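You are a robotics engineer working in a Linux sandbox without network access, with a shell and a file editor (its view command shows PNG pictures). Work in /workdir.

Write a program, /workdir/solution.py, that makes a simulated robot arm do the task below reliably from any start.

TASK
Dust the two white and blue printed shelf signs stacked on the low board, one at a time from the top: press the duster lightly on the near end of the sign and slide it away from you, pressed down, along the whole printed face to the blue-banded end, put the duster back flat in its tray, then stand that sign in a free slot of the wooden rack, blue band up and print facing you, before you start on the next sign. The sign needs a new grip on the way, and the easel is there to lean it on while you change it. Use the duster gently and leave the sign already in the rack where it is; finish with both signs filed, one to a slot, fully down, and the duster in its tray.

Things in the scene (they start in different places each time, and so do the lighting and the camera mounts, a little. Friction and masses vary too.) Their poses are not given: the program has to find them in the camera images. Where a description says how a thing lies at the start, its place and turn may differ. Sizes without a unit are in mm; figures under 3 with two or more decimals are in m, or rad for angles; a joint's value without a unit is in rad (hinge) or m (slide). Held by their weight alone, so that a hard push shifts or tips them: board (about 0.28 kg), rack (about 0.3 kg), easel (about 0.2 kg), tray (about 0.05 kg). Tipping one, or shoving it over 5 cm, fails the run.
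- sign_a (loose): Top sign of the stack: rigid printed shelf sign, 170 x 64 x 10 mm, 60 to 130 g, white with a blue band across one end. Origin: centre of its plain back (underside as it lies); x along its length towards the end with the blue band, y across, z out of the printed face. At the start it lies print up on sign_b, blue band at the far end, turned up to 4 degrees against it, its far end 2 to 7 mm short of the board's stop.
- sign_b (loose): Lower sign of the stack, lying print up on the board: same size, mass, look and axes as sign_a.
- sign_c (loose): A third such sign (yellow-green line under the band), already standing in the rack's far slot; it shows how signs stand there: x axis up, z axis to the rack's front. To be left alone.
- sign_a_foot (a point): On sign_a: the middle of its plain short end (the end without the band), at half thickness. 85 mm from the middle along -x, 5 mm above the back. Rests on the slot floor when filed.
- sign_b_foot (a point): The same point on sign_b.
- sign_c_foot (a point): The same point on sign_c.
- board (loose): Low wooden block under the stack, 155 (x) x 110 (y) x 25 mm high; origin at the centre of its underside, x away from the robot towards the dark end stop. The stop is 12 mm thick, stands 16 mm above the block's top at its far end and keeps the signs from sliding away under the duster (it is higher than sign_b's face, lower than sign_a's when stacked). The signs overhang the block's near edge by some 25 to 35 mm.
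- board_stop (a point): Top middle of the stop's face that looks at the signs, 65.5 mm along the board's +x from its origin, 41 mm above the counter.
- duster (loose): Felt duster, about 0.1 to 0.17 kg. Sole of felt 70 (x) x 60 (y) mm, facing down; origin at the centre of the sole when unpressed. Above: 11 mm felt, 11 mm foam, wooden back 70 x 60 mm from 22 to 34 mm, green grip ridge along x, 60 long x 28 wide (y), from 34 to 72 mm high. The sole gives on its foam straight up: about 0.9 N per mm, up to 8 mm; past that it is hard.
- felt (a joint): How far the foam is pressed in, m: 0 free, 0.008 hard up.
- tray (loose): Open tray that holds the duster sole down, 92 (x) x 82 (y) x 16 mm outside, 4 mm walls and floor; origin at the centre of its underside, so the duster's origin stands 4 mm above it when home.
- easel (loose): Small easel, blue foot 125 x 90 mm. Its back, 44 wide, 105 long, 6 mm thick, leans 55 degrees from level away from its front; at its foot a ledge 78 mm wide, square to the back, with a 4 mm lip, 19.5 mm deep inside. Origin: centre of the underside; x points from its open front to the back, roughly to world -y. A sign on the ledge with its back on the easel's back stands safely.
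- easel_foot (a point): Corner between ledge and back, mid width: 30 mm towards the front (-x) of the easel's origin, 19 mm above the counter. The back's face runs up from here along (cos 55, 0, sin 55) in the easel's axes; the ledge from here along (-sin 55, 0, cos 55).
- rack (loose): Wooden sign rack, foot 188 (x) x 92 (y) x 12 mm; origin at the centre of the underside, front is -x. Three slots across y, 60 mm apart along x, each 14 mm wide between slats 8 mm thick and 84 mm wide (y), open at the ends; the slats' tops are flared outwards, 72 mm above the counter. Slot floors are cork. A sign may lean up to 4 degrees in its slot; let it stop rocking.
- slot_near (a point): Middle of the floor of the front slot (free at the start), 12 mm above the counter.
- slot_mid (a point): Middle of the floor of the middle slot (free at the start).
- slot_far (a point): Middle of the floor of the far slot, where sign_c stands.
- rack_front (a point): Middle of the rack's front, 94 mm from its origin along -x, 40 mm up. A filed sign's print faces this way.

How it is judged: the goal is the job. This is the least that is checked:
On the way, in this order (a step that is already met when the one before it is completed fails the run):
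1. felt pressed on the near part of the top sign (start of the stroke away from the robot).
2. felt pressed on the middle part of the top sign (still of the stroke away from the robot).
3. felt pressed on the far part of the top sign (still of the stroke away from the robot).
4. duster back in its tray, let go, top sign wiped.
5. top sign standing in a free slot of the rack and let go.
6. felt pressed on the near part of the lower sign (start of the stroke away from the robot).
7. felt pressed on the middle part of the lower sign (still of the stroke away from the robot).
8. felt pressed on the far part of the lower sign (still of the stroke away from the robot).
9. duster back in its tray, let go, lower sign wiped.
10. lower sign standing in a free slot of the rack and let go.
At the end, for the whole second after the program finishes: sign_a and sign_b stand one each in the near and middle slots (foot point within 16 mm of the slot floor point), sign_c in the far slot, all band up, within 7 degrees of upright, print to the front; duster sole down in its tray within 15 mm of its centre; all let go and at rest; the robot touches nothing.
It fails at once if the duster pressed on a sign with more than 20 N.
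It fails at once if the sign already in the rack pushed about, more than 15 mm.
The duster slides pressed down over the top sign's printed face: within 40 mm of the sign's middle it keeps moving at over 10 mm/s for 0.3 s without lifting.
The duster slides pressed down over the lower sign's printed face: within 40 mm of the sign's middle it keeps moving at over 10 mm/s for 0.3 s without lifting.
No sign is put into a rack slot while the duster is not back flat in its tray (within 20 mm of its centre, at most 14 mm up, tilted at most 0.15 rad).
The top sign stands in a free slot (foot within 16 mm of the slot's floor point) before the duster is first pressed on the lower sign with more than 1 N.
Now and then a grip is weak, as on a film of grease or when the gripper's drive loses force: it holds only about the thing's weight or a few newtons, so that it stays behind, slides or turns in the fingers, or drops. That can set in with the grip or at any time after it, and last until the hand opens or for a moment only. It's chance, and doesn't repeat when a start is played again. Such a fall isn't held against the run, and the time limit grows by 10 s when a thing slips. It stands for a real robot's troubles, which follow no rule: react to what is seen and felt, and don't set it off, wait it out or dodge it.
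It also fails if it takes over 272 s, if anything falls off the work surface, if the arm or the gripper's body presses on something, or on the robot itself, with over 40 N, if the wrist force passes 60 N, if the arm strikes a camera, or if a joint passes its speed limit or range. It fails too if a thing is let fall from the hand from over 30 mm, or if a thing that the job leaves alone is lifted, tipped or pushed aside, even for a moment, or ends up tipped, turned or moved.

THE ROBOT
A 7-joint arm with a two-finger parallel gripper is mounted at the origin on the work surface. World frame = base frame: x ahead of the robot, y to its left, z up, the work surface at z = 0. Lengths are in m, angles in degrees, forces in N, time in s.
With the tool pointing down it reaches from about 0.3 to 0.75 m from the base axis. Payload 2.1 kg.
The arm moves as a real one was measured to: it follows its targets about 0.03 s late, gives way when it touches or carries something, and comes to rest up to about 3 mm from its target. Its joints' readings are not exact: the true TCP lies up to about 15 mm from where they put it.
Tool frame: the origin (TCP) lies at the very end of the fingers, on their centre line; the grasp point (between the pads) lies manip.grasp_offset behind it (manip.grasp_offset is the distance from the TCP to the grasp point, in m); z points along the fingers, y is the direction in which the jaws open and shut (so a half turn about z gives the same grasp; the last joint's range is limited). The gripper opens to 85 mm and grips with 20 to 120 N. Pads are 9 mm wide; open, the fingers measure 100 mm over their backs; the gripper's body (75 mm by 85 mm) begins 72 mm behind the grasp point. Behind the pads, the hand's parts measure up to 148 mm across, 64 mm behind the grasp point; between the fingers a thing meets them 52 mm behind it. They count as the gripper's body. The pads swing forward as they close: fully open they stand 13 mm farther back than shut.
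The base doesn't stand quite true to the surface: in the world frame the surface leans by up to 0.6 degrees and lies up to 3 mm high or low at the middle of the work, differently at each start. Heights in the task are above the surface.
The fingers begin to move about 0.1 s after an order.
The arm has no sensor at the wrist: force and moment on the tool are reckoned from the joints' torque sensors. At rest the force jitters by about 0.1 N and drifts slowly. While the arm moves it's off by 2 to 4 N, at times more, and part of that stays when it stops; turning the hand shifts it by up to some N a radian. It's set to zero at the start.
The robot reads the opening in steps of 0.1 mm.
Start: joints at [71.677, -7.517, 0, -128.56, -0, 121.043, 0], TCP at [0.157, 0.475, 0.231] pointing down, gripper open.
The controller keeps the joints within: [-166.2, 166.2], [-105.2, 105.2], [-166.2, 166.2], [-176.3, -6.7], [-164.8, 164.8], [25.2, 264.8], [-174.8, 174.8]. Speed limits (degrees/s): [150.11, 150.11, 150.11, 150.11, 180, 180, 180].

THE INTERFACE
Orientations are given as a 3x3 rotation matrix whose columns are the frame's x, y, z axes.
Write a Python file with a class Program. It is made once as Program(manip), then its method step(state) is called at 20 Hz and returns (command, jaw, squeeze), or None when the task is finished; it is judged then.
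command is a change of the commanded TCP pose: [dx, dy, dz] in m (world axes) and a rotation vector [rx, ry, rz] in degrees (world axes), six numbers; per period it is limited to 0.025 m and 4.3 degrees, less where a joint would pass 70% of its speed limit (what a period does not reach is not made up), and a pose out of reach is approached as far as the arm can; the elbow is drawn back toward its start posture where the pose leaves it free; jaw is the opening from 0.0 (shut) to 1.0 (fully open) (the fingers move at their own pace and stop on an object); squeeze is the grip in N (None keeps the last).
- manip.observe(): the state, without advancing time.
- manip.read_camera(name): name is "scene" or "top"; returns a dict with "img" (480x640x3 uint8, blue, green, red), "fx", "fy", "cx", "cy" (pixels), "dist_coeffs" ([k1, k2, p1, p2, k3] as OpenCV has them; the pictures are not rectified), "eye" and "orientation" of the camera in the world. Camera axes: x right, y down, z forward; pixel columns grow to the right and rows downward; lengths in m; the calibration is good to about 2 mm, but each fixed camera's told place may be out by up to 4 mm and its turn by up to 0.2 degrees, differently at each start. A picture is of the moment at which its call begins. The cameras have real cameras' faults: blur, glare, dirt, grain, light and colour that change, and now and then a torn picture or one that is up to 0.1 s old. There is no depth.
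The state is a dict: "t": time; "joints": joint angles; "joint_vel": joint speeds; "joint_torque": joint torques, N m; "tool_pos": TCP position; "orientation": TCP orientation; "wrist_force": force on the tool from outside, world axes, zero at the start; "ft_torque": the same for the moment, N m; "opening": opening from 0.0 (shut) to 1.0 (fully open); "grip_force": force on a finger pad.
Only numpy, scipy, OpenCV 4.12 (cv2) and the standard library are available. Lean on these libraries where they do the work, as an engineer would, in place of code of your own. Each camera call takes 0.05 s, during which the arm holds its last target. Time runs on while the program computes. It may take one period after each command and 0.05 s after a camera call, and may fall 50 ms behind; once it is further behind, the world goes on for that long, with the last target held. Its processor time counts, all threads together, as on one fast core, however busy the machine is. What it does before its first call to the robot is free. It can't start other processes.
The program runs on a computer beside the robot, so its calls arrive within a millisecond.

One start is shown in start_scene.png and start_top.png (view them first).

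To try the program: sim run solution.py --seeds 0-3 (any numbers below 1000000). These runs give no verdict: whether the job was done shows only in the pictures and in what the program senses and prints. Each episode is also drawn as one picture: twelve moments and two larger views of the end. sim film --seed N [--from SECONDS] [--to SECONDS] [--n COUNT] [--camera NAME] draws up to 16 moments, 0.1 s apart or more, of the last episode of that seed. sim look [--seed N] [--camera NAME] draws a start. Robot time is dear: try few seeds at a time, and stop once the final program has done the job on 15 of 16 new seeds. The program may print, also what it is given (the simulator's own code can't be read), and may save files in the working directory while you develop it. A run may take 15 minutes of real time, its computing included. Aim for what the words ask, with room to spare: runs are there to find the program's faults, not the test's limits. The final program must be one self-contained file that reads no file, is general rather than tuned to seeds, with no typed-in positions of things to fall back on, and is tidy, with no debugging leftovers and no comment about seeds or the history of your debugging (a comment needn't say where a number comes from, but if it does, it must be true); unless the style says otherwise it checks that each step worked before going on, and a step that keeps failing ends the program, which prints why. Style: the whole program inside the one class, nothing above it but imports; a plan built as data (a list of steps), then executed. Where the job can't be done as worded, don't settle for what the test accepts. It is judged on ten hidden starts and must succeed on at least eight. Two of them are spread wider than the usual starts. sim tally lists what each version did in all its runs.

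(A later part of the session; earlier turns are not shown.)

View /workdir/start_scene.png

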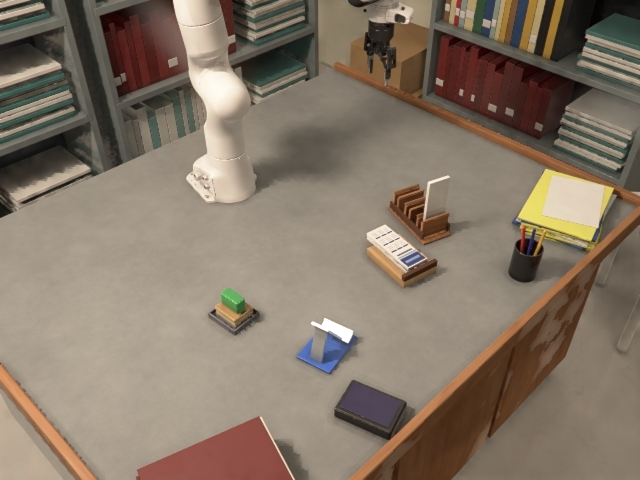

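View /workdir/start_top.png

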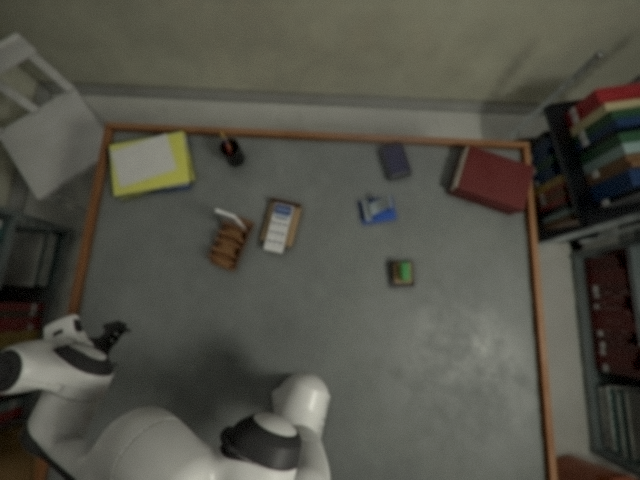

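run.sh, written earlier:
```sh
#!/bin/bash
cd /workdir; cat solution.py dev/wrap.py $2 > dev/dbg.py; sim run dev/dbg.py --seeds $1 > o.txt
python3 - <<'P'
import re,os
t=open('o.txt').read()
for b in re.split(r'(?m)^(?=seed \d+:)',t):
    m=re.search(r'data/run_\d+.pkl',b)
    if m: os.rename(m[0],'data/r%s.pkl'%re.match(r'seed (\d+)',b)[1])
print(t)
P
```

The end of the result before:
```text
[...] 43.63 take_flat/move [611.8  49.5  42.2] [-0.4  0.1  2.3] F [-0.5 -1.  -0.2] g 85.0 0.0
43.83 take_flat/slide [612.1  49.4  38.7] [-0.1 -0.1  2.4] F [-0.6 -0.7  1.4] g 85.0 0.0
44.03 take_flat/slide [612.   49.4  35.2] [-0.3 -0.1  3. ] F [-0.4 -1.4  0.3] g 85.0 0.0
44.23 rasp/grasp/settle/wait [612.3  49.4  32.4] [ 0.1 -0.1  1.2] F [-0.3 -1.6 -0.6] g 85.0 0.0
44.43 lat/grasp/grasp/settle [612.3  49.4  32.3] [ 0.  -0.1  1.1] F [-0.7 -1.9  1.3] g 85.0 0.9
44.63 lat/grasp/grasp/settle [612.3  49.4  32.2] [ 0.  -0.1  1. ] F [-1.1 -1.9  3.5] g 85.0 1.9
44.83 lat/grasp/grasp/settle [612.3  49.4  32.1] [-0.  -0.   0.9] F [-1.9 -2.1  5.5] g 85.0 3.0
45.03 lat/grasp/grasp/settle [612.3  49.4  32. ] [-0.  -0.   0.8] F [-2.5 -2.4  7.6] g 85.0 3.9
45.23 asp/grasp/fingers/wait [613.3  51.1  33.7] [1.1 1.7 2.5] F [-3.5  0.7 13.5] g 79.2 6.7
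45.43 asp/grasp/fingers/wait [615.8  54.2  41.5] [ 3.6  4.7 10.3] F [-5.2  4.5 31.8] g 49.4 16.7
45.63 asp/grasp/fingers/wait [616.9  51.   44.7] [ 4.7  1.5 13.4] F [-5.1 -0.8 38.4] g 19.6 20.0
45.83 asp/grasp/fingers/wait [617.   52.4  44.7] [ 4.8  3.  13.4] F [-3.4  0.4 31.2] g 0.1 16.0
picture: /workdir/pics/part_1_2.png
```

```bash
cd /workdir; cat > dev/big.py <<'E'
import sys,pickle,numpy as np,cv2
sys.path.insert(0,'.'); from solution import Program
P=Program(None); log,fits,S,out=pickle.load(open(f'data/r{sys.argv[1]}.pkl','rb'));T=[]
np.set_printoptions(precision=3,suppress=True)
for tt in map(float,sys.argv[2:]):
    t,V,b0,b,sl,held=min(fits,key=lambda f:abs(f[0]-tt));v=V[0];v.image=np.float32((v.image-100.)/60)
    d=P.draw(v,b,list(sl)+['hand'],5,3);print(t,b['hand'][1],[b[n][1] for n in sl])
    T.append(np.vstack([cv2.resize(np.clip(a@np.linalg.inv(P.OPPONENT).T*140,0,255).astype(np.uint8),(600*a.shape[1]//a.shape[0],600),interpolation=cv2.INTER_CUBIC) for a in(d.image,d.cover@d.paints)]))
cv2.imwrite('pics/show.png',np.hstack(T))
E
python3 dev/big.py 2 24.4 29.4 37.7 42.9
```

View /workdir/pics/show.png

```text
24.425 [[ 0.968 -0.249 -0.001  0.514]
 [-0.249 -0.968 -0.001 -0.105]
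 [-0.001  0.001 -1.     0.102]
 [ 0.     0.     0.     1.   ]] [array([[ 0.968,  0.251,  0.   ,  0.514],
       [-0.251,  0.968,  0.   , -0.105],
       [ 0.   ,  0.   ,  1.   ,  0.003],
       [ 0.   ,  0.   ,  0.   ,  1.   ]]), array([[ 0.965,  0.262,  0.   ,  0.516],
       [-0.262,  0.965,  0.   , -0.102],
       [ 0.   ,  0.   ,  1.   ,  0.   ],
       [ 0.   ,  0.   ,  0.   ,  1.   ]])]
29.4 [[ 0.996  0.094 -0.     0.558]
 [ 0.094 -0.996 -0.     0.043]
 [-0.     0.    -1.     0.109]
 [ 0.     0.     0.     1.   ]] [array([[ 0.997, -0.081,  0.   ,  0.612],
       [ 0.081,  0.997,  0.   ,  0.05 ],
       [ 0.   ,  0.   ,  1.   ,  0.035],
       [ 0.   ,  0.   ,  0.   ,  1.   ]]), array([[ 0.996, -0.094,  0.007,  0.556],
       [ 0.094,  0.996,  0.001,  0.043],
       [-0.007, -0.   ,  1.   ,  0.069],
       [ 0.   ,  0.   ,  0.   ,  1.   ]])]
37.7167 [[ 0.965 -0.261  0.007  0.519]
 [-0.261 -0.965 -0.001 -0.103]
 [ 0.007 -0.001 -1.     0.074]
 [ 0.     0.     0.     1.   ]] [array([[ 0.965,  0.261,  0.   ,  0.516],
       [-0.261,  0.965,  0.   , -0.106],
       [ 0.   ,  0.   ,  1.   ,  0.   ],
       [ 0.   ,  0.   ,  0.   ,  1.   ]]), array([[ 0.965,  0.261,  0.001,  0.512],
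       [-0.261,  0.965, -0.001, -0.103],
       [-0.001,  0.001,  1.   ,  0.033],
       [ 0.   ,  0.   ,  0.   ,  1.   ]])]
42.8833 [[ 0.997  0.081  0.002  0.612]
 [ 0.081 -0.997  0.     0.051]
 [ 0.002 -0.    -1.     0.076]
 [ 0.     0.     0.     1.   ]] [array([[ 0.995, -0.101,  0.   ,  0.612],
       [ 0.101,  0.995,  0.   ,  0.049],
       [ 0.   ,  0.   ,  1.   ,  0.035],
       [ 0.   ,  0.   ,  0.   ,  1.   ]])]
```

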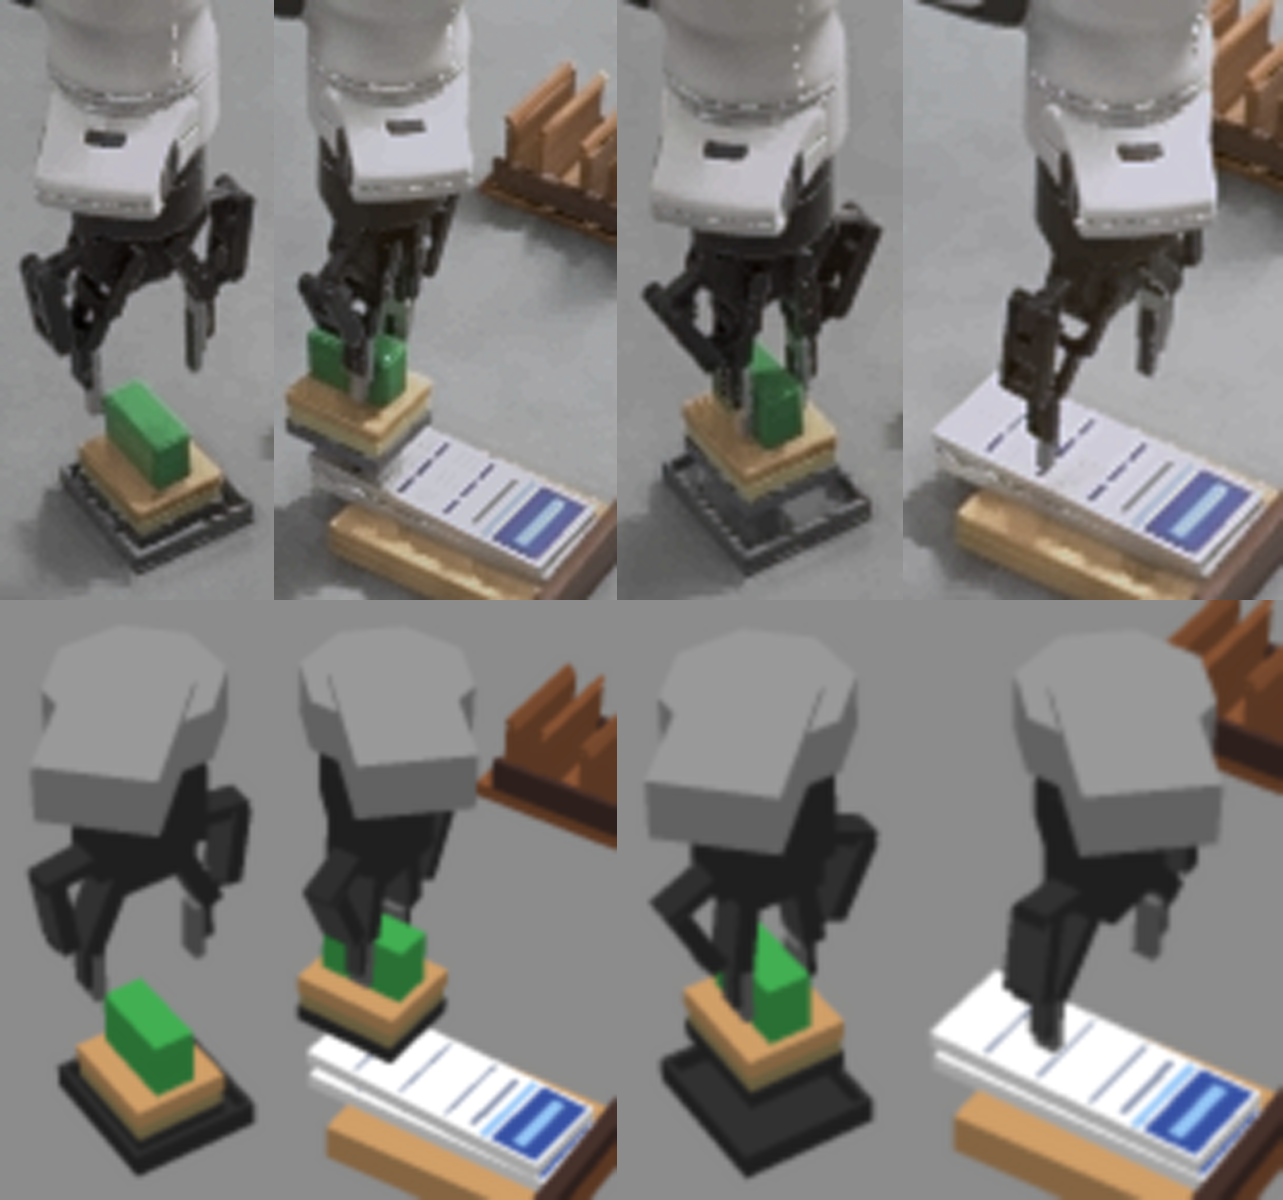

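```bash
cd /workdir; cp data/r2.pkl data/r2_first.pkl; cat > dev/opth.py <<'E'
import os; os.environ['OMP_NUM_THREADS']=os.environ['OPENBLAS_NUM_THREADS']='1'
import sys,pickle,numpy as np,cv2
sys.path.insert(0,'.'); from solution import Program
from types import SimpleNamespace as NS
from multiprocessing import Pool
class H(Program):
    def hand_model(self,gap):
        p=NS(**self.P)
        base = self.pose((0, 0, -0.1626-p.ext/1000))
        parts = [self.box("black", p.bx, p.by, (0, p.bz), base), self.box("black", p.px, p.py, (0, p.pz), base),
                 self.box("unknown", (0, 90), 66, (-55, -20), base @ self.pose(yaw=45))]
        for yaw in (0, 45, 90, 135):
            parts += [self.box("black", p.cd, p.cd*.414, (-25, p.cz), base @ self.pose(yaw=yaw)),
                      self.box("unknown", 92, 38, (-50, -18), base @ self.pose(yaw=yaw))]
        swing = np.exp(1j * (np.arccos((gap * 500 - 5.7) / 57.5) - np.arctan2(44, 37)))
        inner, outer = 13.2 + 60.9j, 30.6 + 54.9j
        knuckle, crank = inner + (37 + 44j) * swing, outer + (31.5 - 3.8j) * swing
        heel, tip = knuckle + 18 - 6.5j, knuckle - 7.5 + 44.5j+p.ext*1j
        bars = [("black", outer, crank, p.dw, p.dt, p.de), ("black", crank +p.co, heel +p.co2, p.cw, p.ct, p.ce),
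                ("black", inner + p.so, knuckle + p.so, p.sw, p.st, p.se), ("black", heel, knuckle, p.fw, p.ft, p.fe),
                ("black", knuckle+p.gy0, tip + p.gy - p.gz*1j, p.gw, p.gt, 0),
                ("pad", tip + p.pt/2 - p.pl*1j, tip + p.pt/2, p.pw, p.pt, 0)]
        for yaw in (0, 180):
            for colour, a, b, wide, thick, overhang in bars:
                frame = self.pose((0, a.real / 1000, a.imag / 1000), roll=np.angle(b - a, deg=True))
                parts.append(self.box(f"{colour} {yaw}", wide, (-overhang, abs(b - a) + overhang), thick, base @ self.pose(yaw=yaw) @ frame))
        return parts
def one(ext):
    V=H(None);V.P=dict(ext=ext,bx=32,by=75,bz=65,px=42,py=47,pz=74,cd=74,cz=34,dw=20,dt=10,de=6,co=0,co2=0,cw=27,ct=11,ce=4,so=0,sw=33,st=11,se=5,fw=15,ft=10,fe=4,gy0=3,gy=10,gz=18,gw=14,gt=6,pt=7,pl=38,pw=18)
    C=[]
    for p in pickle.load(open('data/p2.pkl','rb'))[1][1:]:
        T=np.eye(4);T[:3,:3]=p['st']['orientation'];T[:3,3]=p['st']['tool_pos'];V.manip=NS(read_camera=lambda c:p[c][0])
        v=V.picture('scene',1);g=p['st']['opening']*.085;C.append([v,g,V.search([v],V.hand_model(g),[T],.04)[1],T])
    def cost():
        c=0
        for (v,g,T,_),bg in zip(C,BG):
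            d=V.draw(v,{'h':(V.hand_model(g),T@V.pose((0,0,(V.P['ext']-e0)/1000)))},['h'],8,3);b=bg[d.low[1]:d.high[1],d.low[0]:d.high[0]]
            m=d.cover@d.known>.95;y=(d.image-d.cover[...,:1]*b)[m];A=d.cover[m][:,1:]
            r=y-A@np.linalg.solve(A.T@A+3*np.eye(A.shape[1]),A.T@y+3*d.paints[1:])
            c+=np.log(1+(r**2).sum(1)/.06).sum()-np.log(1+((d.image-b)[m]**2).sum(1)/.06).sum()
        return c
    for step in (2,2,1,1,1,.5):
        BG=[];e0=V.P['ext']
        for c in C:
            v=c[0];b={'h':(V.hand_model(c[1]),c[2])};V.refine([v],b,{'h':(4,4,4,0,0,0)},(1,1,0,0,0));c[2]=b['h'][1]
            d=V.draw(v,b,['h'],8,3);o=np.ones((480,640),np.float32);o[d.low[1]:d.high[1],d.low[0]:d.high[0]]=d.cover[...,0]>.9
            o=cv2.erode(o,np.ones((9,5)))*(v.image[...,0]>.35)
            BG.append(cv2.GaussianBlur(v.image*o[...,None],(61,61),4)/(cv2.GaussianBlur(o,(61,61),4)[...,None]+1e-30))
        c=cost()
        for k in V.P:
            for sg in(1,-1):
                ok=False
                for _ in range(3):
                    V.P[k]+=sg*step;c2=cost()
                    if c2<c-1:c=c2;ok=True
                    else:V.P[k]-=sg*step;break
                if ok:break
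        for x in C:x[2]=x[2]@V.pose((0,0,(V.P['ext']-e0)/1000))
    print(c,V.P);T=[]
    for i in(1,5,10,13,14,15):
        v,g,X,_=C[i];d=V.draw(v,{'h':(V.hand_model(g),X)},['h'],5,3)
        T+=[cv2.resize(np.clip(a@np.linalg.inv(V.OPPONENT).T*140,0,255).astype(np.uint8),(400,440),interpolation=cv2.INTER_CUBIC) for a in(d.image,d.cover@d.paints)]
    cv2.imwrite(f'pics/oh{ext}.png',np.vstack([np.hstack(T[i:i+4]) for i in (0,4,8)]))
Pool(3).map(one,(3,8,13))
E
python3 dev/opth.py
```

View /workdir/pics/oh8.png

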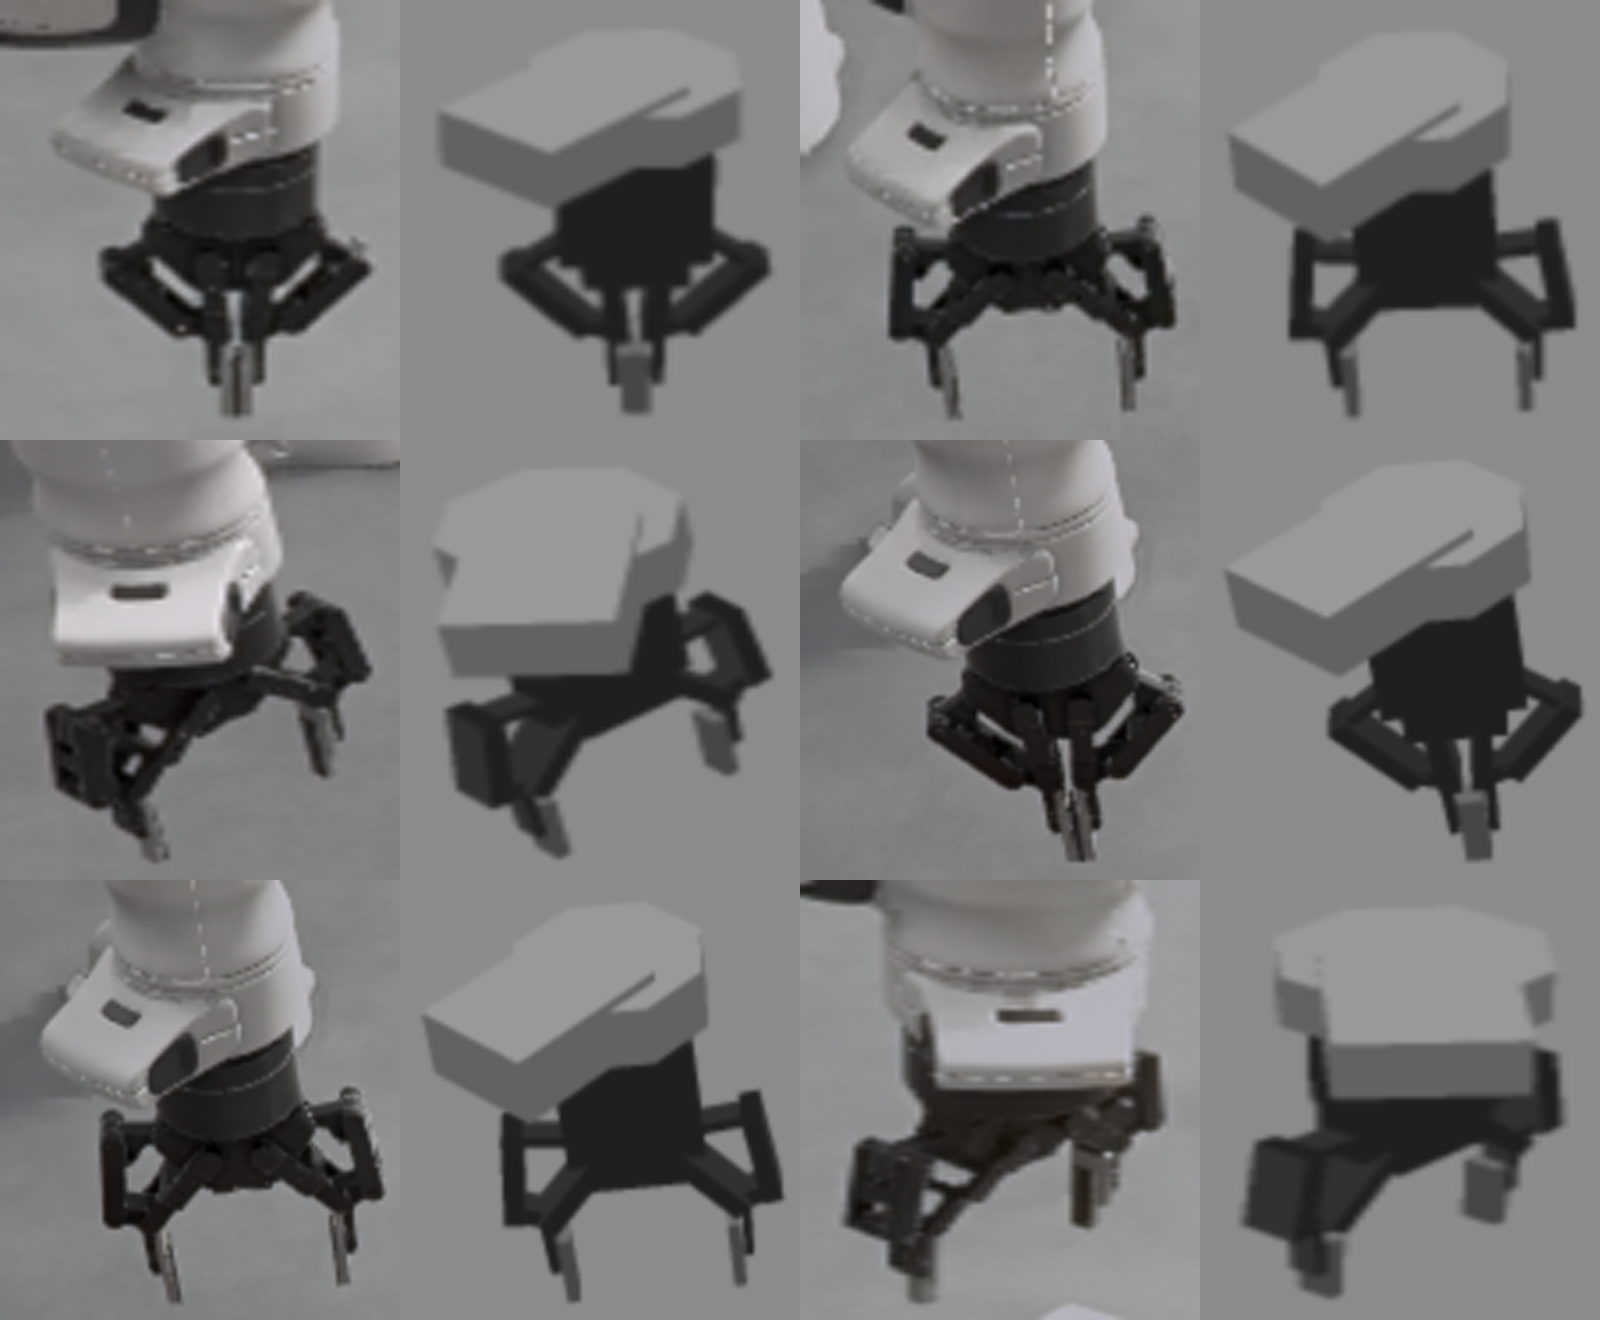

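```bash
cd /workdir; sed -i 's/print(c,V.P)/print(c,V.P,flush=True)/; s/pw=18/pw=9/; s/gw=14/gw=10/; s/pl=38/pl=44/; s/for k in V.P:/for k in list(V.P)[:-1]:/; s/(3,8,13)/(8,11,14)/' dev/opth.py; python3 dev/opth.py
```

View /workdir/pics/oh11.png

```text
-27699.169602750222 {'ext': 16.0, 'bx': 23.5, 'by': 71.0, 'bz': 68.0, 'px': 35.5, 'py': 52.0, 'pz': 79.5, 'cd': 69.0, 'cz': 36.0, 'dw': 14.5, 'dt': 6.0, 'de': 4.0, 'co': 0.0, 'co2': 0.0, 'cw': 24.0, 'ct': 11.0, 'ce': 4.0, 'so': 0.5, 'sw': 26.5, 'st': 11.0, 'se': 2.5, 'fw': 15.0, 'ft': 10.0, 'fe': 2.0, 'gy0': 3.0, 'gy': 10.0, 'gz': 24.0, 'gw': 12.0, 'gt': 5.5, 'pt': 7.5, 'pl': 46.0, 'pw': 9}
-27823.96958847935 {'ext': 17.0, 'bx': 25.0, 'by': 71.0, 'bz': 68.0, 'px': 36.5, 'py': 51.0, 'pz': 79.5, 'cd': 69.0, 'cz': 38.0, 'dw': 14.0, 'dt': 6.5, 'de': 4.0, 'co': 0.0, 'co2': 0.0, 'cw': 24.0, 'ct': 11.0, 'ce': 4.0, 'so': 0.5, 'sw': 26.0, 'st': 11.0, 'se': 3.0, 'fw': 15.0, 'ft': 10.0, 'fe': 3.0, 'gy0': 4.0, 'gy': 10.0, 'gz': 24.0, 'gw': 12.0, 'gt': 5.0, 'pt': 6.5, 'pl': 48.0, 'pw': 9}
-27758.26376092963 {'ext': 15.5, 'bx': 21.5, 'by': 71.0, 'bz': 69.0, 'px': 36.5, 'py': 50.0, 'pz': 79.0, 'cd': 68.5, 'cz': 38.0, 'dw': 14.0, 'dt': 6.0, 'de': 4.0, 'co': 0.0, 'co2': 0.0, 'cw': 24.0, 'ct': 11.0, 'ce': 4.0, 'so': 0.5, 'sw': 26.5, 'st': 11.0, 'se': 2.5, 'fw': 15.0, 'ft': 10.0, 'fe': 3.0, 'gy0': 3.0, 'gy': 10.0, 'gz': 23.5, 'gw': 12.0, 'gt': 5.5, 'pt': 7.5, 'pl': 45.0, 'pw': 9}
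```

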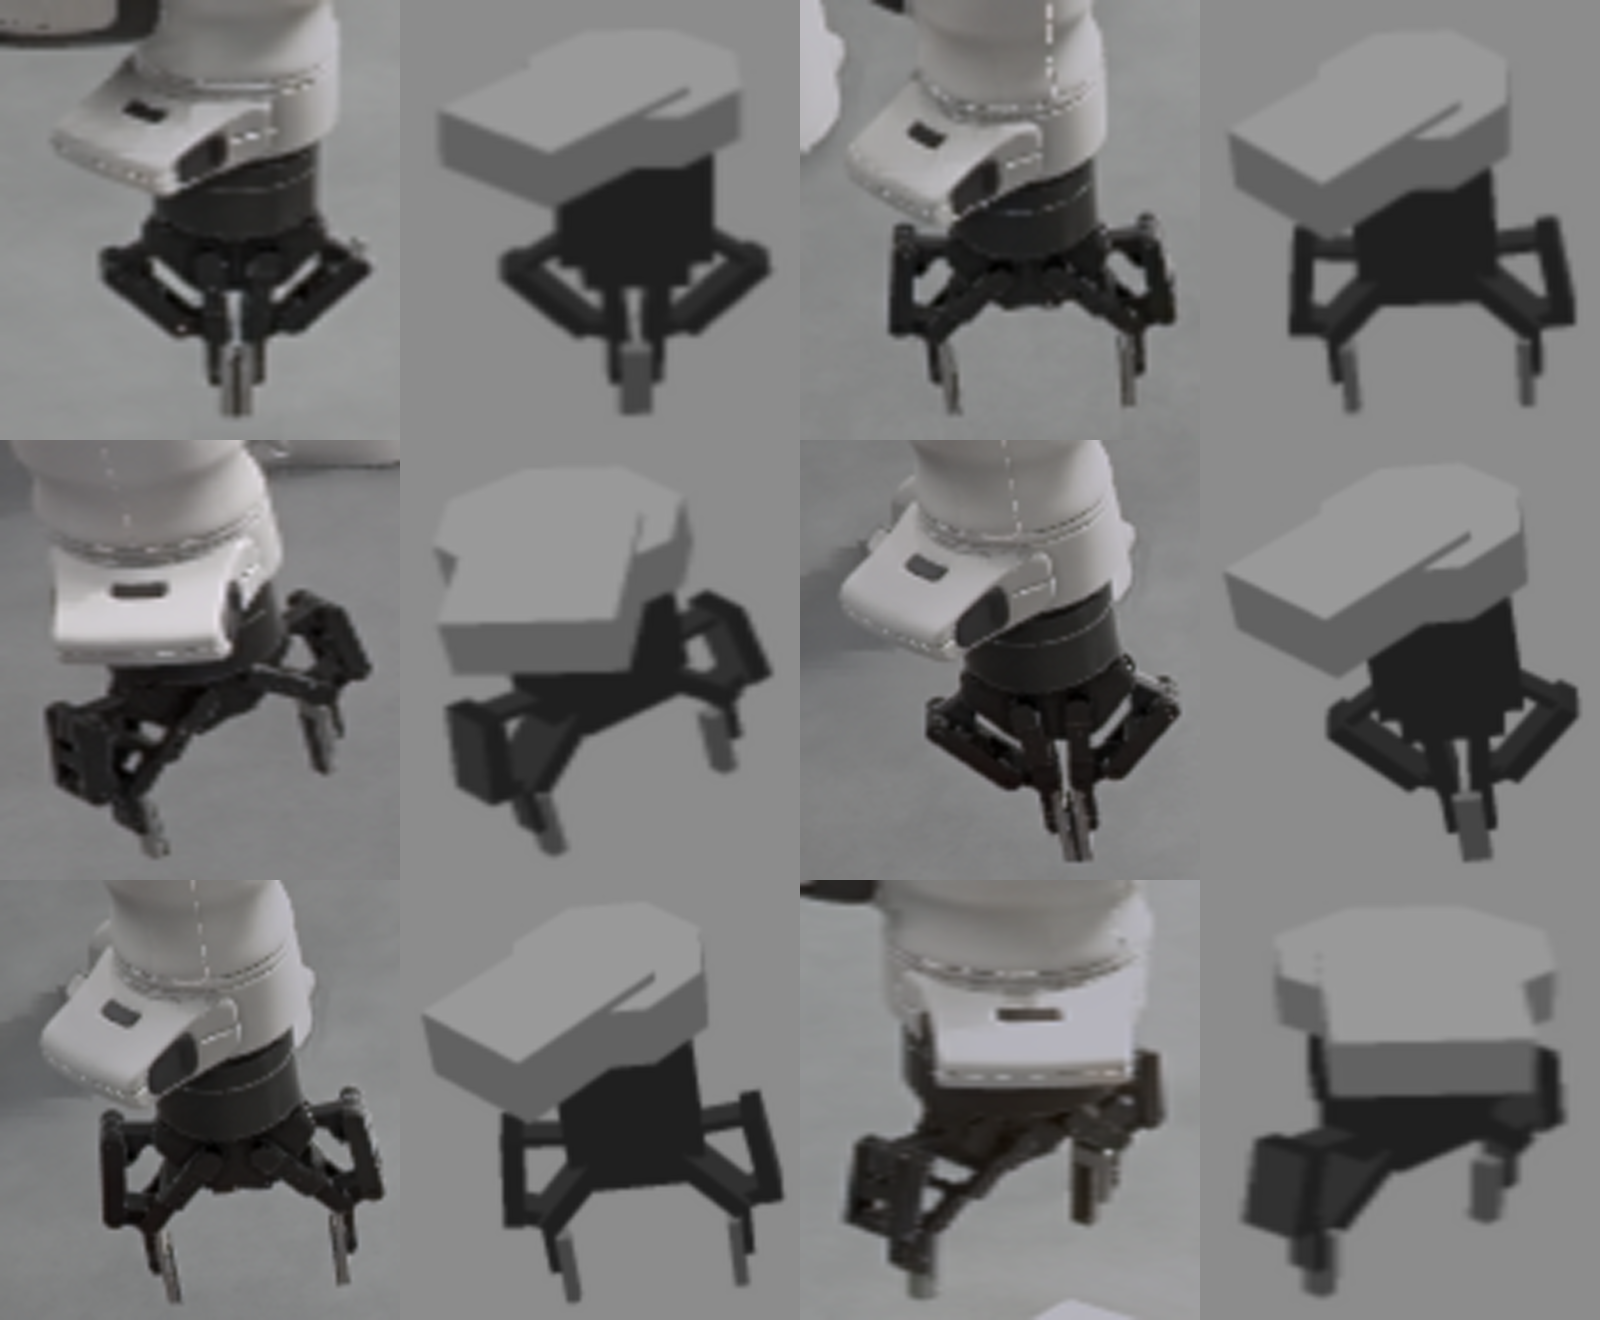

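```bash
cd /workdir; cat > dev/ed.py <<'E'
def edit(*pairs):
    t=open('solution.py').read()
    for a,b in zip(pairs[::2],pairs[1::2]):
        assert t.count(a)==1,(t.count(a),a)
        t=t.replace(a,b)
    open('solution.py','w').write(t)
def section(a,b,new):
    t=open('solution.py').read();i=t.index(a);j=t.index(b,i) if b else len(t)
    open('solution.py','w').write(t[:i]+new+t[j:])
E
PYTHONPATH=dev python3 - <<'E'
from ed import *
edit('(0, 0, -0.1626)','(0, 0, -0.1806)','28, 71, (0, 65)','26, 71, (0, 68)','42, 47, (0, 74)','37, 51, (0, 79)','70, 29, (-25, 34)','70, 29, (-25, 38)',
'knuckle - 7.5 + 44.5j','knuckle - 7.5 + 62.5j','66, (-55, -20)','66, (-48, -16)',
'(0, 0, -0.07, 1)','(0, 0, -0.085, 1)',
'''        seconds = max(1.57 * length / speed, 1.57 * turn / 70, np.sqrt(length / 0.2), 0.2)
        for phase in np.linspace(0, np.pi, int(seconds / self.PERIOD) + 2)[1:]:
            yield from self.send(at((1 - np.cos(phase)) / 2))
''','''        seconds = max(1.875 * length / speed, 1.875 * turn / 70, np.sqrt(length / 0.11), 0.3)
        for s in np.linspace(0, 1, int(seconds / self.PERIOD) + 2)[1:]:
            yield from self.send(at(s ** 3 * (10 - 15 * s + 6 * s * s)))
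''',
'''        yield from self.wait(0.15)
        for _ in range(16):''','''        yield from self.wait(0.25)
        for _ in range(16):''','np.clip(0.3 * error','np.clip(0.2 * error',
'''        self.in_hand = self.in_hand @ self.pose((0, 0, -0.0004))
''','','self.pose((0, 0, 0.003))}','self.pose((0, 0, 0.0027))}',
'''        yield from self.wait(0.25)
        for _ in range(20):
            before = self.gap()
            yield from self.wait(0.1)
            if abs(self.gap() - before) < 0.0003:
                break
''','''        gaps = []
        for _ in range(50):
            yield from self.send(self.aim)
            self.require(gap or np.linalg.norm(self.state["wrist_force"]) < 13, "the fingers caught on something")
            gaps.append(self.gap())
            if len(gaps) > 6 and np.ptp(gaps[-4:]) < 0.0003:
                break
''')
section('        bars = [','        for yaw in (0, 180)','''        bars = [("black", outer, crank, 14, 7, 4), ("black", crank, heel, 24, 11, 4),
                ("black", inner, knuckle, 26, 11, 3), ("black", heel, knuckle, 15, 10, 3),
                ("black", knuckle + 3, tip + 10 - 25j, 12, 5.5, 0), ("pad", tip + 3.5 - 48j, tip + 3.5, 9, 7, 0)]
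''')
E
dev/run.sh 2; python3 dev/show.py 2
```

View /workdir/pics/show.png

```text
seed 2: ran (55.28 s, 2.13 s of it while the program computed)
  peaks (forces smoothed over 0.04 s; joint_speed as a share of its limit): {'wrist_N': 7.22, 'joint_speed': 0.29}
  printed:
      0.0 s  survey the counter
      0.1 s  calibrate at the rack
      9.6 s  calibrate at the board
     15.1 s  calibrate at the easel
     22.2 s  calibrate at the tray
     26.5 s  take the duster
     32.4 s  dust sign_a
     41.3 s  put the duster back
     47.6 s  pick up sign_a
     52.9 s  lean sign_a on the easel
    Stopping: could not lean sign_a on the easel: the sign_a slipped out of the fingers
    data/run_1799218617039455215.pkl
seed 2 drawn, picture: /workdir/pics/film_20_2.png
1 run

7.0 calibrate_at    sight [ 0.2 -1.7] -> [ 0. -0.]
9.1 calibrate_at    sight [-8.7] -> [-0.1]
12.8 calibrate_at    sight [-0.3  0.3] -> [-0.  0.]
14.5 calibrate_at    sight [1.3] -> [0.1]
19.9 calibrate_at    sight [ 1.1 -0. ] -> [0.1 0. ]
21.7 calibrate_at    sight [2.9] -> [0.1]
24.4 calibrate_at    sight [-0.2 -0. ] -> [-0.1 -0. ]
26.0 calibrate_at    sight [0.5] -> [0.3]
29.1 take_duster    sight [-0.4  0. ] -> [-0.2 -0. ]
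29.1 take_duster  fit duster [ 0.1 -0.2  0. ] [ 0.   0.  -0.2] 0.06s
29.1 take_duster  fit tray [0.2 0.5 0. ] [ 0.   0.  -0.3] 0.06s
31.6 take_duster grasp duster 26.3 51.1 [-1.2 -1.   0.6] [ -14.9   14.6    2.1 -132.2   -0.5  146.9    3.1]
34.8 dust    sight [-0.1  0.1] -> [-0.1  0.1]
34.8 dust  fit sign_a [0.2 1.8 0. ] [ 0.   0.  -1.2] 0.10s
34.8 dust  fit duster [-0.7 -0.1 -0.1] [0.  0.9 0. ] 0.10s
44.1 return_duster    sight [-0.3  0.1] -> [-0.3  0.1]
44.1 return_duster  fit tray [ 0.4 -0.1  0. ] [ 0.  0. -0.] 0.06s
44.1 return_duster  fit duster [-0.2 -0.1 -0.1] [ 0.  -1.9 -0. ] 0.06s
47.6 return_duster    sight [-0.2 -0.1] -> [-0.2 -0.1]
47.6 return_duster  fit duster [ 0.9  0.1 -0. ] [ 0.  -0.  -0.4] 0.05s
47.6 return_duster  fit tray [-0.3  0.2  0. ] [ 0.  0. -0.] 0.05s
50.1 take_flat    sight [-0.1 -0.6] -> [-0.  -0.5]
50.1 take_flat  fit sign_a [ 0.2 -1.5  0. ] [0.  0.  1.2] 0.07s
52.1 take_flat grasp sign_a 60.5 57.7 [ 1.6 -0.6  1.1] [   1.4   27.5    2.1 -112.6   -1.2  140.2   -0.2]
```

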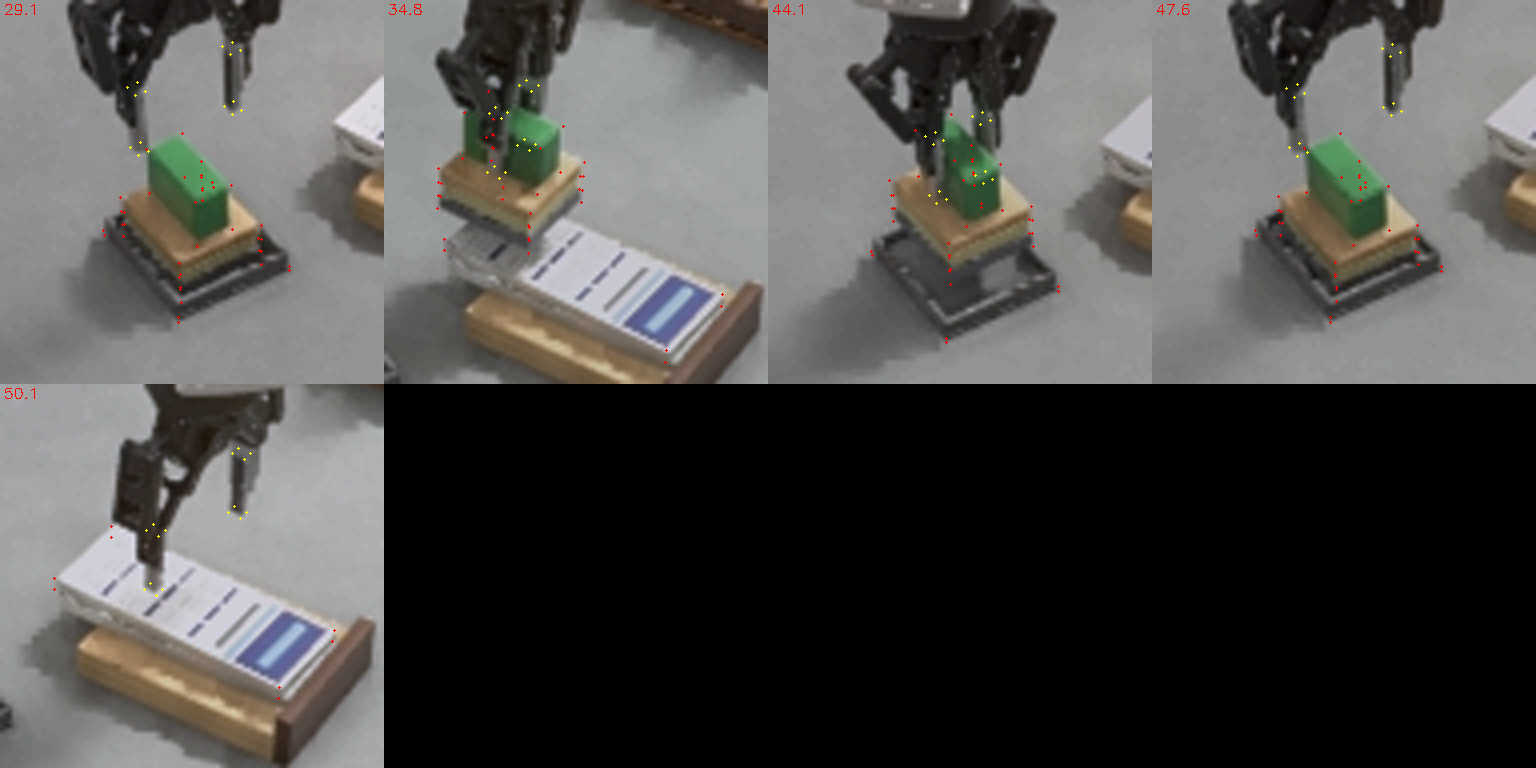

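```bash
cd /workdir; python3 dev/lg.py 2 35 41.3 4;python3 dev/lg.py 2 51.3 56 2; sim film --seed 2 --from 52 --to 55.3 --n 6 | awk '{print $2}' | xargs -I{} cp {} pics/f.png
```

View /workdir/pics/f.png

```text
35.12 dust/move [558.1  43.8 108.9] [ 0.  -0.4  1.2] F [-1.1 -2.5 -2.8] g 26.3 51.1
35.32 dust/move [557.7  45.1 103.1] [-0.3 -1.5  8.8] F [ 0.7 -2.  -1.1] g 26.3 51.1
35.52 dust/slide [557.3  47.9  87.6] [-0.7  0.6 -2.2] F [-1.4 -1.9 -3.1] g 26.3 51.0
35.72 dust/slide [558.4  46.9  88.9] [ 0.3 -0.4  1.6] F [-0.1 -2.  -1.9] g 26.3 51.0
35.92 dust/slide [557.5  47.2  86.7] [-0.6 -0.1  1.6] F [ 0.2 -1.6 -1.9] g 26.3 51.0
36.12 dust/slide [557.8  47.   84.5] [-0.2 -0.3  1.7] F [-0.4 -1.2 -0.8] g 26.3 51.0
36.32 dust/slide [557.9  47.   83. ] [-0.2 -0.3  2.7] F [-0.9 -1.   0.4] g 26.3 51.2
36.52 dust/settle/wait [557.9  47.   81.7] [-0.1 -0.2  1.8] F [-2.2 -1.4  1.6] g 26.3 51.4
36.72 dust/settle [557.9  47.1  81.6] [-0.1 -0.2  1.8] F [-2.2 -1.5  1.9] g 26.3 51.4
36.92 dust/settle [557.9  47.1  80.8] [-0.2 -0.2  1. ] F [-2.1 -1.8  2.5] g 26.3 51.4
37.12 dust/settle [557.9  47.1  80.4] [-0.2 -0.2  0.6] F [-2.1 -1.6  3. ] g 26.3 51.5
37.32 dust/slide [558.9  47.4  80. ] [-5.  -0.3  0.2] F [-3.3 -1.5  3.4] g 26.3 51.5
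37.52 dust/slide [568.5  48.5  79.5] [-3.3  0.2 -0.3] F [-2.6 -1.1  3.9] g 26.3 51.6
37.72 dust/slide [576.   48.9  80. ] [-3.5  0.   0.2] F [-1.9 -1.7  4.2] g 26.3 51.6
37.92 dust/slide [583.9  49.6  79.7] [-3.6  0.1 -0.1] F [-2.4 -1.8  4.9] g 26.3 51.6
38.12 dust/slide [591.7  50.1  79.9] [-3.6  0.1  0. ] F [-2.1 -2.1  2.8] g 26.3 51.6
38.32 dust/slide [599.5  50.7  79.8] [-3.6  0.1  0. ] F [-2.7 -1.8  3.5] g 26.3 51.6
38.52 dust/slide [607.3  51.3  79.8] [-3.6  0.1  0. ] F [-2.9 -2.1  3.3] g 26.3 51.6
38.72 dust/slide [615.1  51.9  79.8] [-3.6  0.1  0. ] F [-2.7 -1.3  3.9] g 26.3 51.6
38.92 dust/slide [622.9  52.5  79.9] [-3.7  0.1  0.1] F [-2.7 -0.4  4.3] g 26.3 51.6
39.12 dust/slide [630.8  53.1  79.9] [-3.7  0.1  0.1] F [-2.6 -0.7  3. ] g 26.3 51.6
39.32 dust/slide [638.6  53.7  79.9] [-3.7  0.1  0.1] F [-3.8 -1.9  2.7] g 26.3 51.6
39.52 dust/slide [646.4  54.3  79.9] [-3.7  0.1  0.1] F [-2.5 -2.5  2. ] g 26.3 51.6
39.72 dust/slide [654.2  54.9  79.9] [-3.7  0.1  0.1] F [-2.6 -3.1  2.8] g 26.3 51.6
39.92 dust/slide [662.   55.5  79.9] [-3.7  0.1  0.1] F [-3.3 -1.   2.1] g 26.3 51.6
40.12 dust/wait [666.2  55.8  79.7] [ 0.5  0.4 -0.1] F [-3.5 -1.9  3.2] g 26.3 51.6
40.32 dust/slide [666.2  55.8  80.3] [ 0.5  0.4 -2.4] F [-3.2 -2.   2.2] g 26.3 51.6
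40.52 dust/slide [666.3  55.8  82.7] [ 0.6  0.5 -2.8] F [-2.6 -1.7 -0.1] g 26.3 51.5
40.72 dust/slide [666.5  55.8  84.5] [ 0.7  0.5 -3.8] F [-2.7 -1.5 -1.7] g 26.3 51.3
40.92 dust/move [666.6  55.8  86.5] [ 0.8  0.5 -4.8] F [-2.2 -0.5 -3.2] g 26.3 51.1
41.12 dust/move [667.1  55.8  94. ] [  1.4   0.5 -11.6] F [-1.5 -2.2 -3.4] g 26.3 51.1
51.33 take_flat/slide [612.1  49.5  34.7] [-0.3 -0.2  2.4] F [-1.2  0.5 -0.1] g 85.0 0.0
51.43 rasp/grasp/settle/wait [612.1  49.5  32.2] [-0.2 -0.2  0.9] F [-0.2 -0.4  0.1] g 85.0 0.0
51.53 rasp/grasp/settle/wait [612.2  49.5  31.2] [-0.1 -0.2 -0.1] F [ 0.1 -0.5  0.3] g 85.0 0.0
51.63 rasp/grasp/settle/wait [612.3  49.6  31.2] [-0.1 -0.2 -0. ] F [ 0.  -0.8  0.9] g 85.0 0.0
51.73 at/grasp/grasp/fingers [612.3  49.6  31.2] [-0.1 -0.2 -0. ] F [-0.1 -0.7  0.6] g 85.0 0.0
51.83 at/grasp/grasp/fingers [612.3  49.5  31.2] [-0.1 -0.2 -0.1] F [-0.1 -0.6  0. ] g 79.1 0.0
51.93 at/grasp/grasp/fingers [612.3  49.5  31.2] [-0.1 -0.2 -0.1] F [-0.2 -0.7  0.6] g 64.2 0.3
52.03 at/grasp/grasp/fingers [613.4  49.7  33.4] [ 1.  -0.   2.2] F [ 0.3 -0.6  0.3] g 60.5 57.5
52.13 take_flat/move [612.5  49.6  32. ] [ 0.1 -0.1  0.7] F [ 1.6 -0.6  1.1] g 60.5 57.7
52.23 take_flat/move [612.6  49.6  32.1] [ 0.2 -0.1 -0.9] F [ 0.7 -0.6  2.1] g 60.5 57.8
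52.33 take_flat/move [612.7  49.6  32.3] [ 0.3 -0.1 -5.2] F [ 0.7 -0.5 -1.1] g 60.5 57.6
52.43 take_flat/move [613.6  49.6  35.8] [ 1.2 -0.2 -8.6] F [ 0.9 -0.7 -2.3] g 60.5 57.6
52.53 take_flat/move [613.6  49.5  44.1] [ 1.2 -0.2 -7.7] F [ 0.2 -1.8 -2. ] g 60.5 57.6
52.63 take_flat/move [613.3  49.6  53.3] [ 0.9 -0.2 -4.2] F [-0.8 -0.4 -1.4] g 60.5 57.6
52.73 take_flat/move [612.9  49.6  59.1] [ 0.5 -0.2 -1.5] F [-1.4 -2.4 -1.1] g 60.5 57.6
52.83 take_flat/move [612.7  49.5  60.8] [ 0.3 -0.2 -0.5] F [-1.6 -2.1 -1.8] g 60.5 57.6
52.93 lean/travel/move [612.6  49.5  60.7] [ 0.2 -0.3 -1.3] F [-1.6 -2.4 -2. ] g 60.5 57.6
53.03 lean/travel/move [612.8  49.5  61. ] [ 0.4 -0.2 -6. ] F [-1.4 -2.3 -2.7] g 60.5 57.6
53.13 lean/travel/move [613.3  49.5  65.1] [  0.9  -0.2 -12.8] F [-1.3 -1.3 -3. ] g 60.5 57.6
53.23 lean/travel/move [613.9  49.4  77.5] [  1.5  -0.3 -17.1] F [-1.2 -1.4 -3.3] g 60.5 57.6
53.33 lean/travel/move [614.   49.4  97. ] [  1.6  -0.3 -18.1] F [-2.5  0.  -1.6] g 60.5 57.6
53.43 lean/travel/move [613.8  49.4 119.6] [  1.4  -0.3 -17.5] F [ 0.3 -0.8 -4.2] g 60.5 57.6
53.53 lean/travel/move [613.5  49.4 142.1] [  1.2  -0.3 -15.6] F [-0.5 -1.  -3.8] g 60.5 57.6
53.63 lean/travel/move [613.4  49.3 162.5] [  1.   -0.4 -11.8] F [-2.1  0.5 -0.9] g 60.5 57.6
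53.73 lean/travel/move [613.1  49.3 178.5] [ 0.7 -0.4 -6.7] F [-0.8 -1.   0. ] g 60.5 57.6
53.83 lean/travel/move [612.9  49.4 188. ] [ 0.5 -0.4 -2.2] F [-0.8 -0.8 -0.5] g 61.8 30.7
53.93 lean/travel/move [613.   49.4 191.1] [ 0.6 -0.4  0. ] F [-0.9 -1.2  0.2] g 63.4 3.7
```

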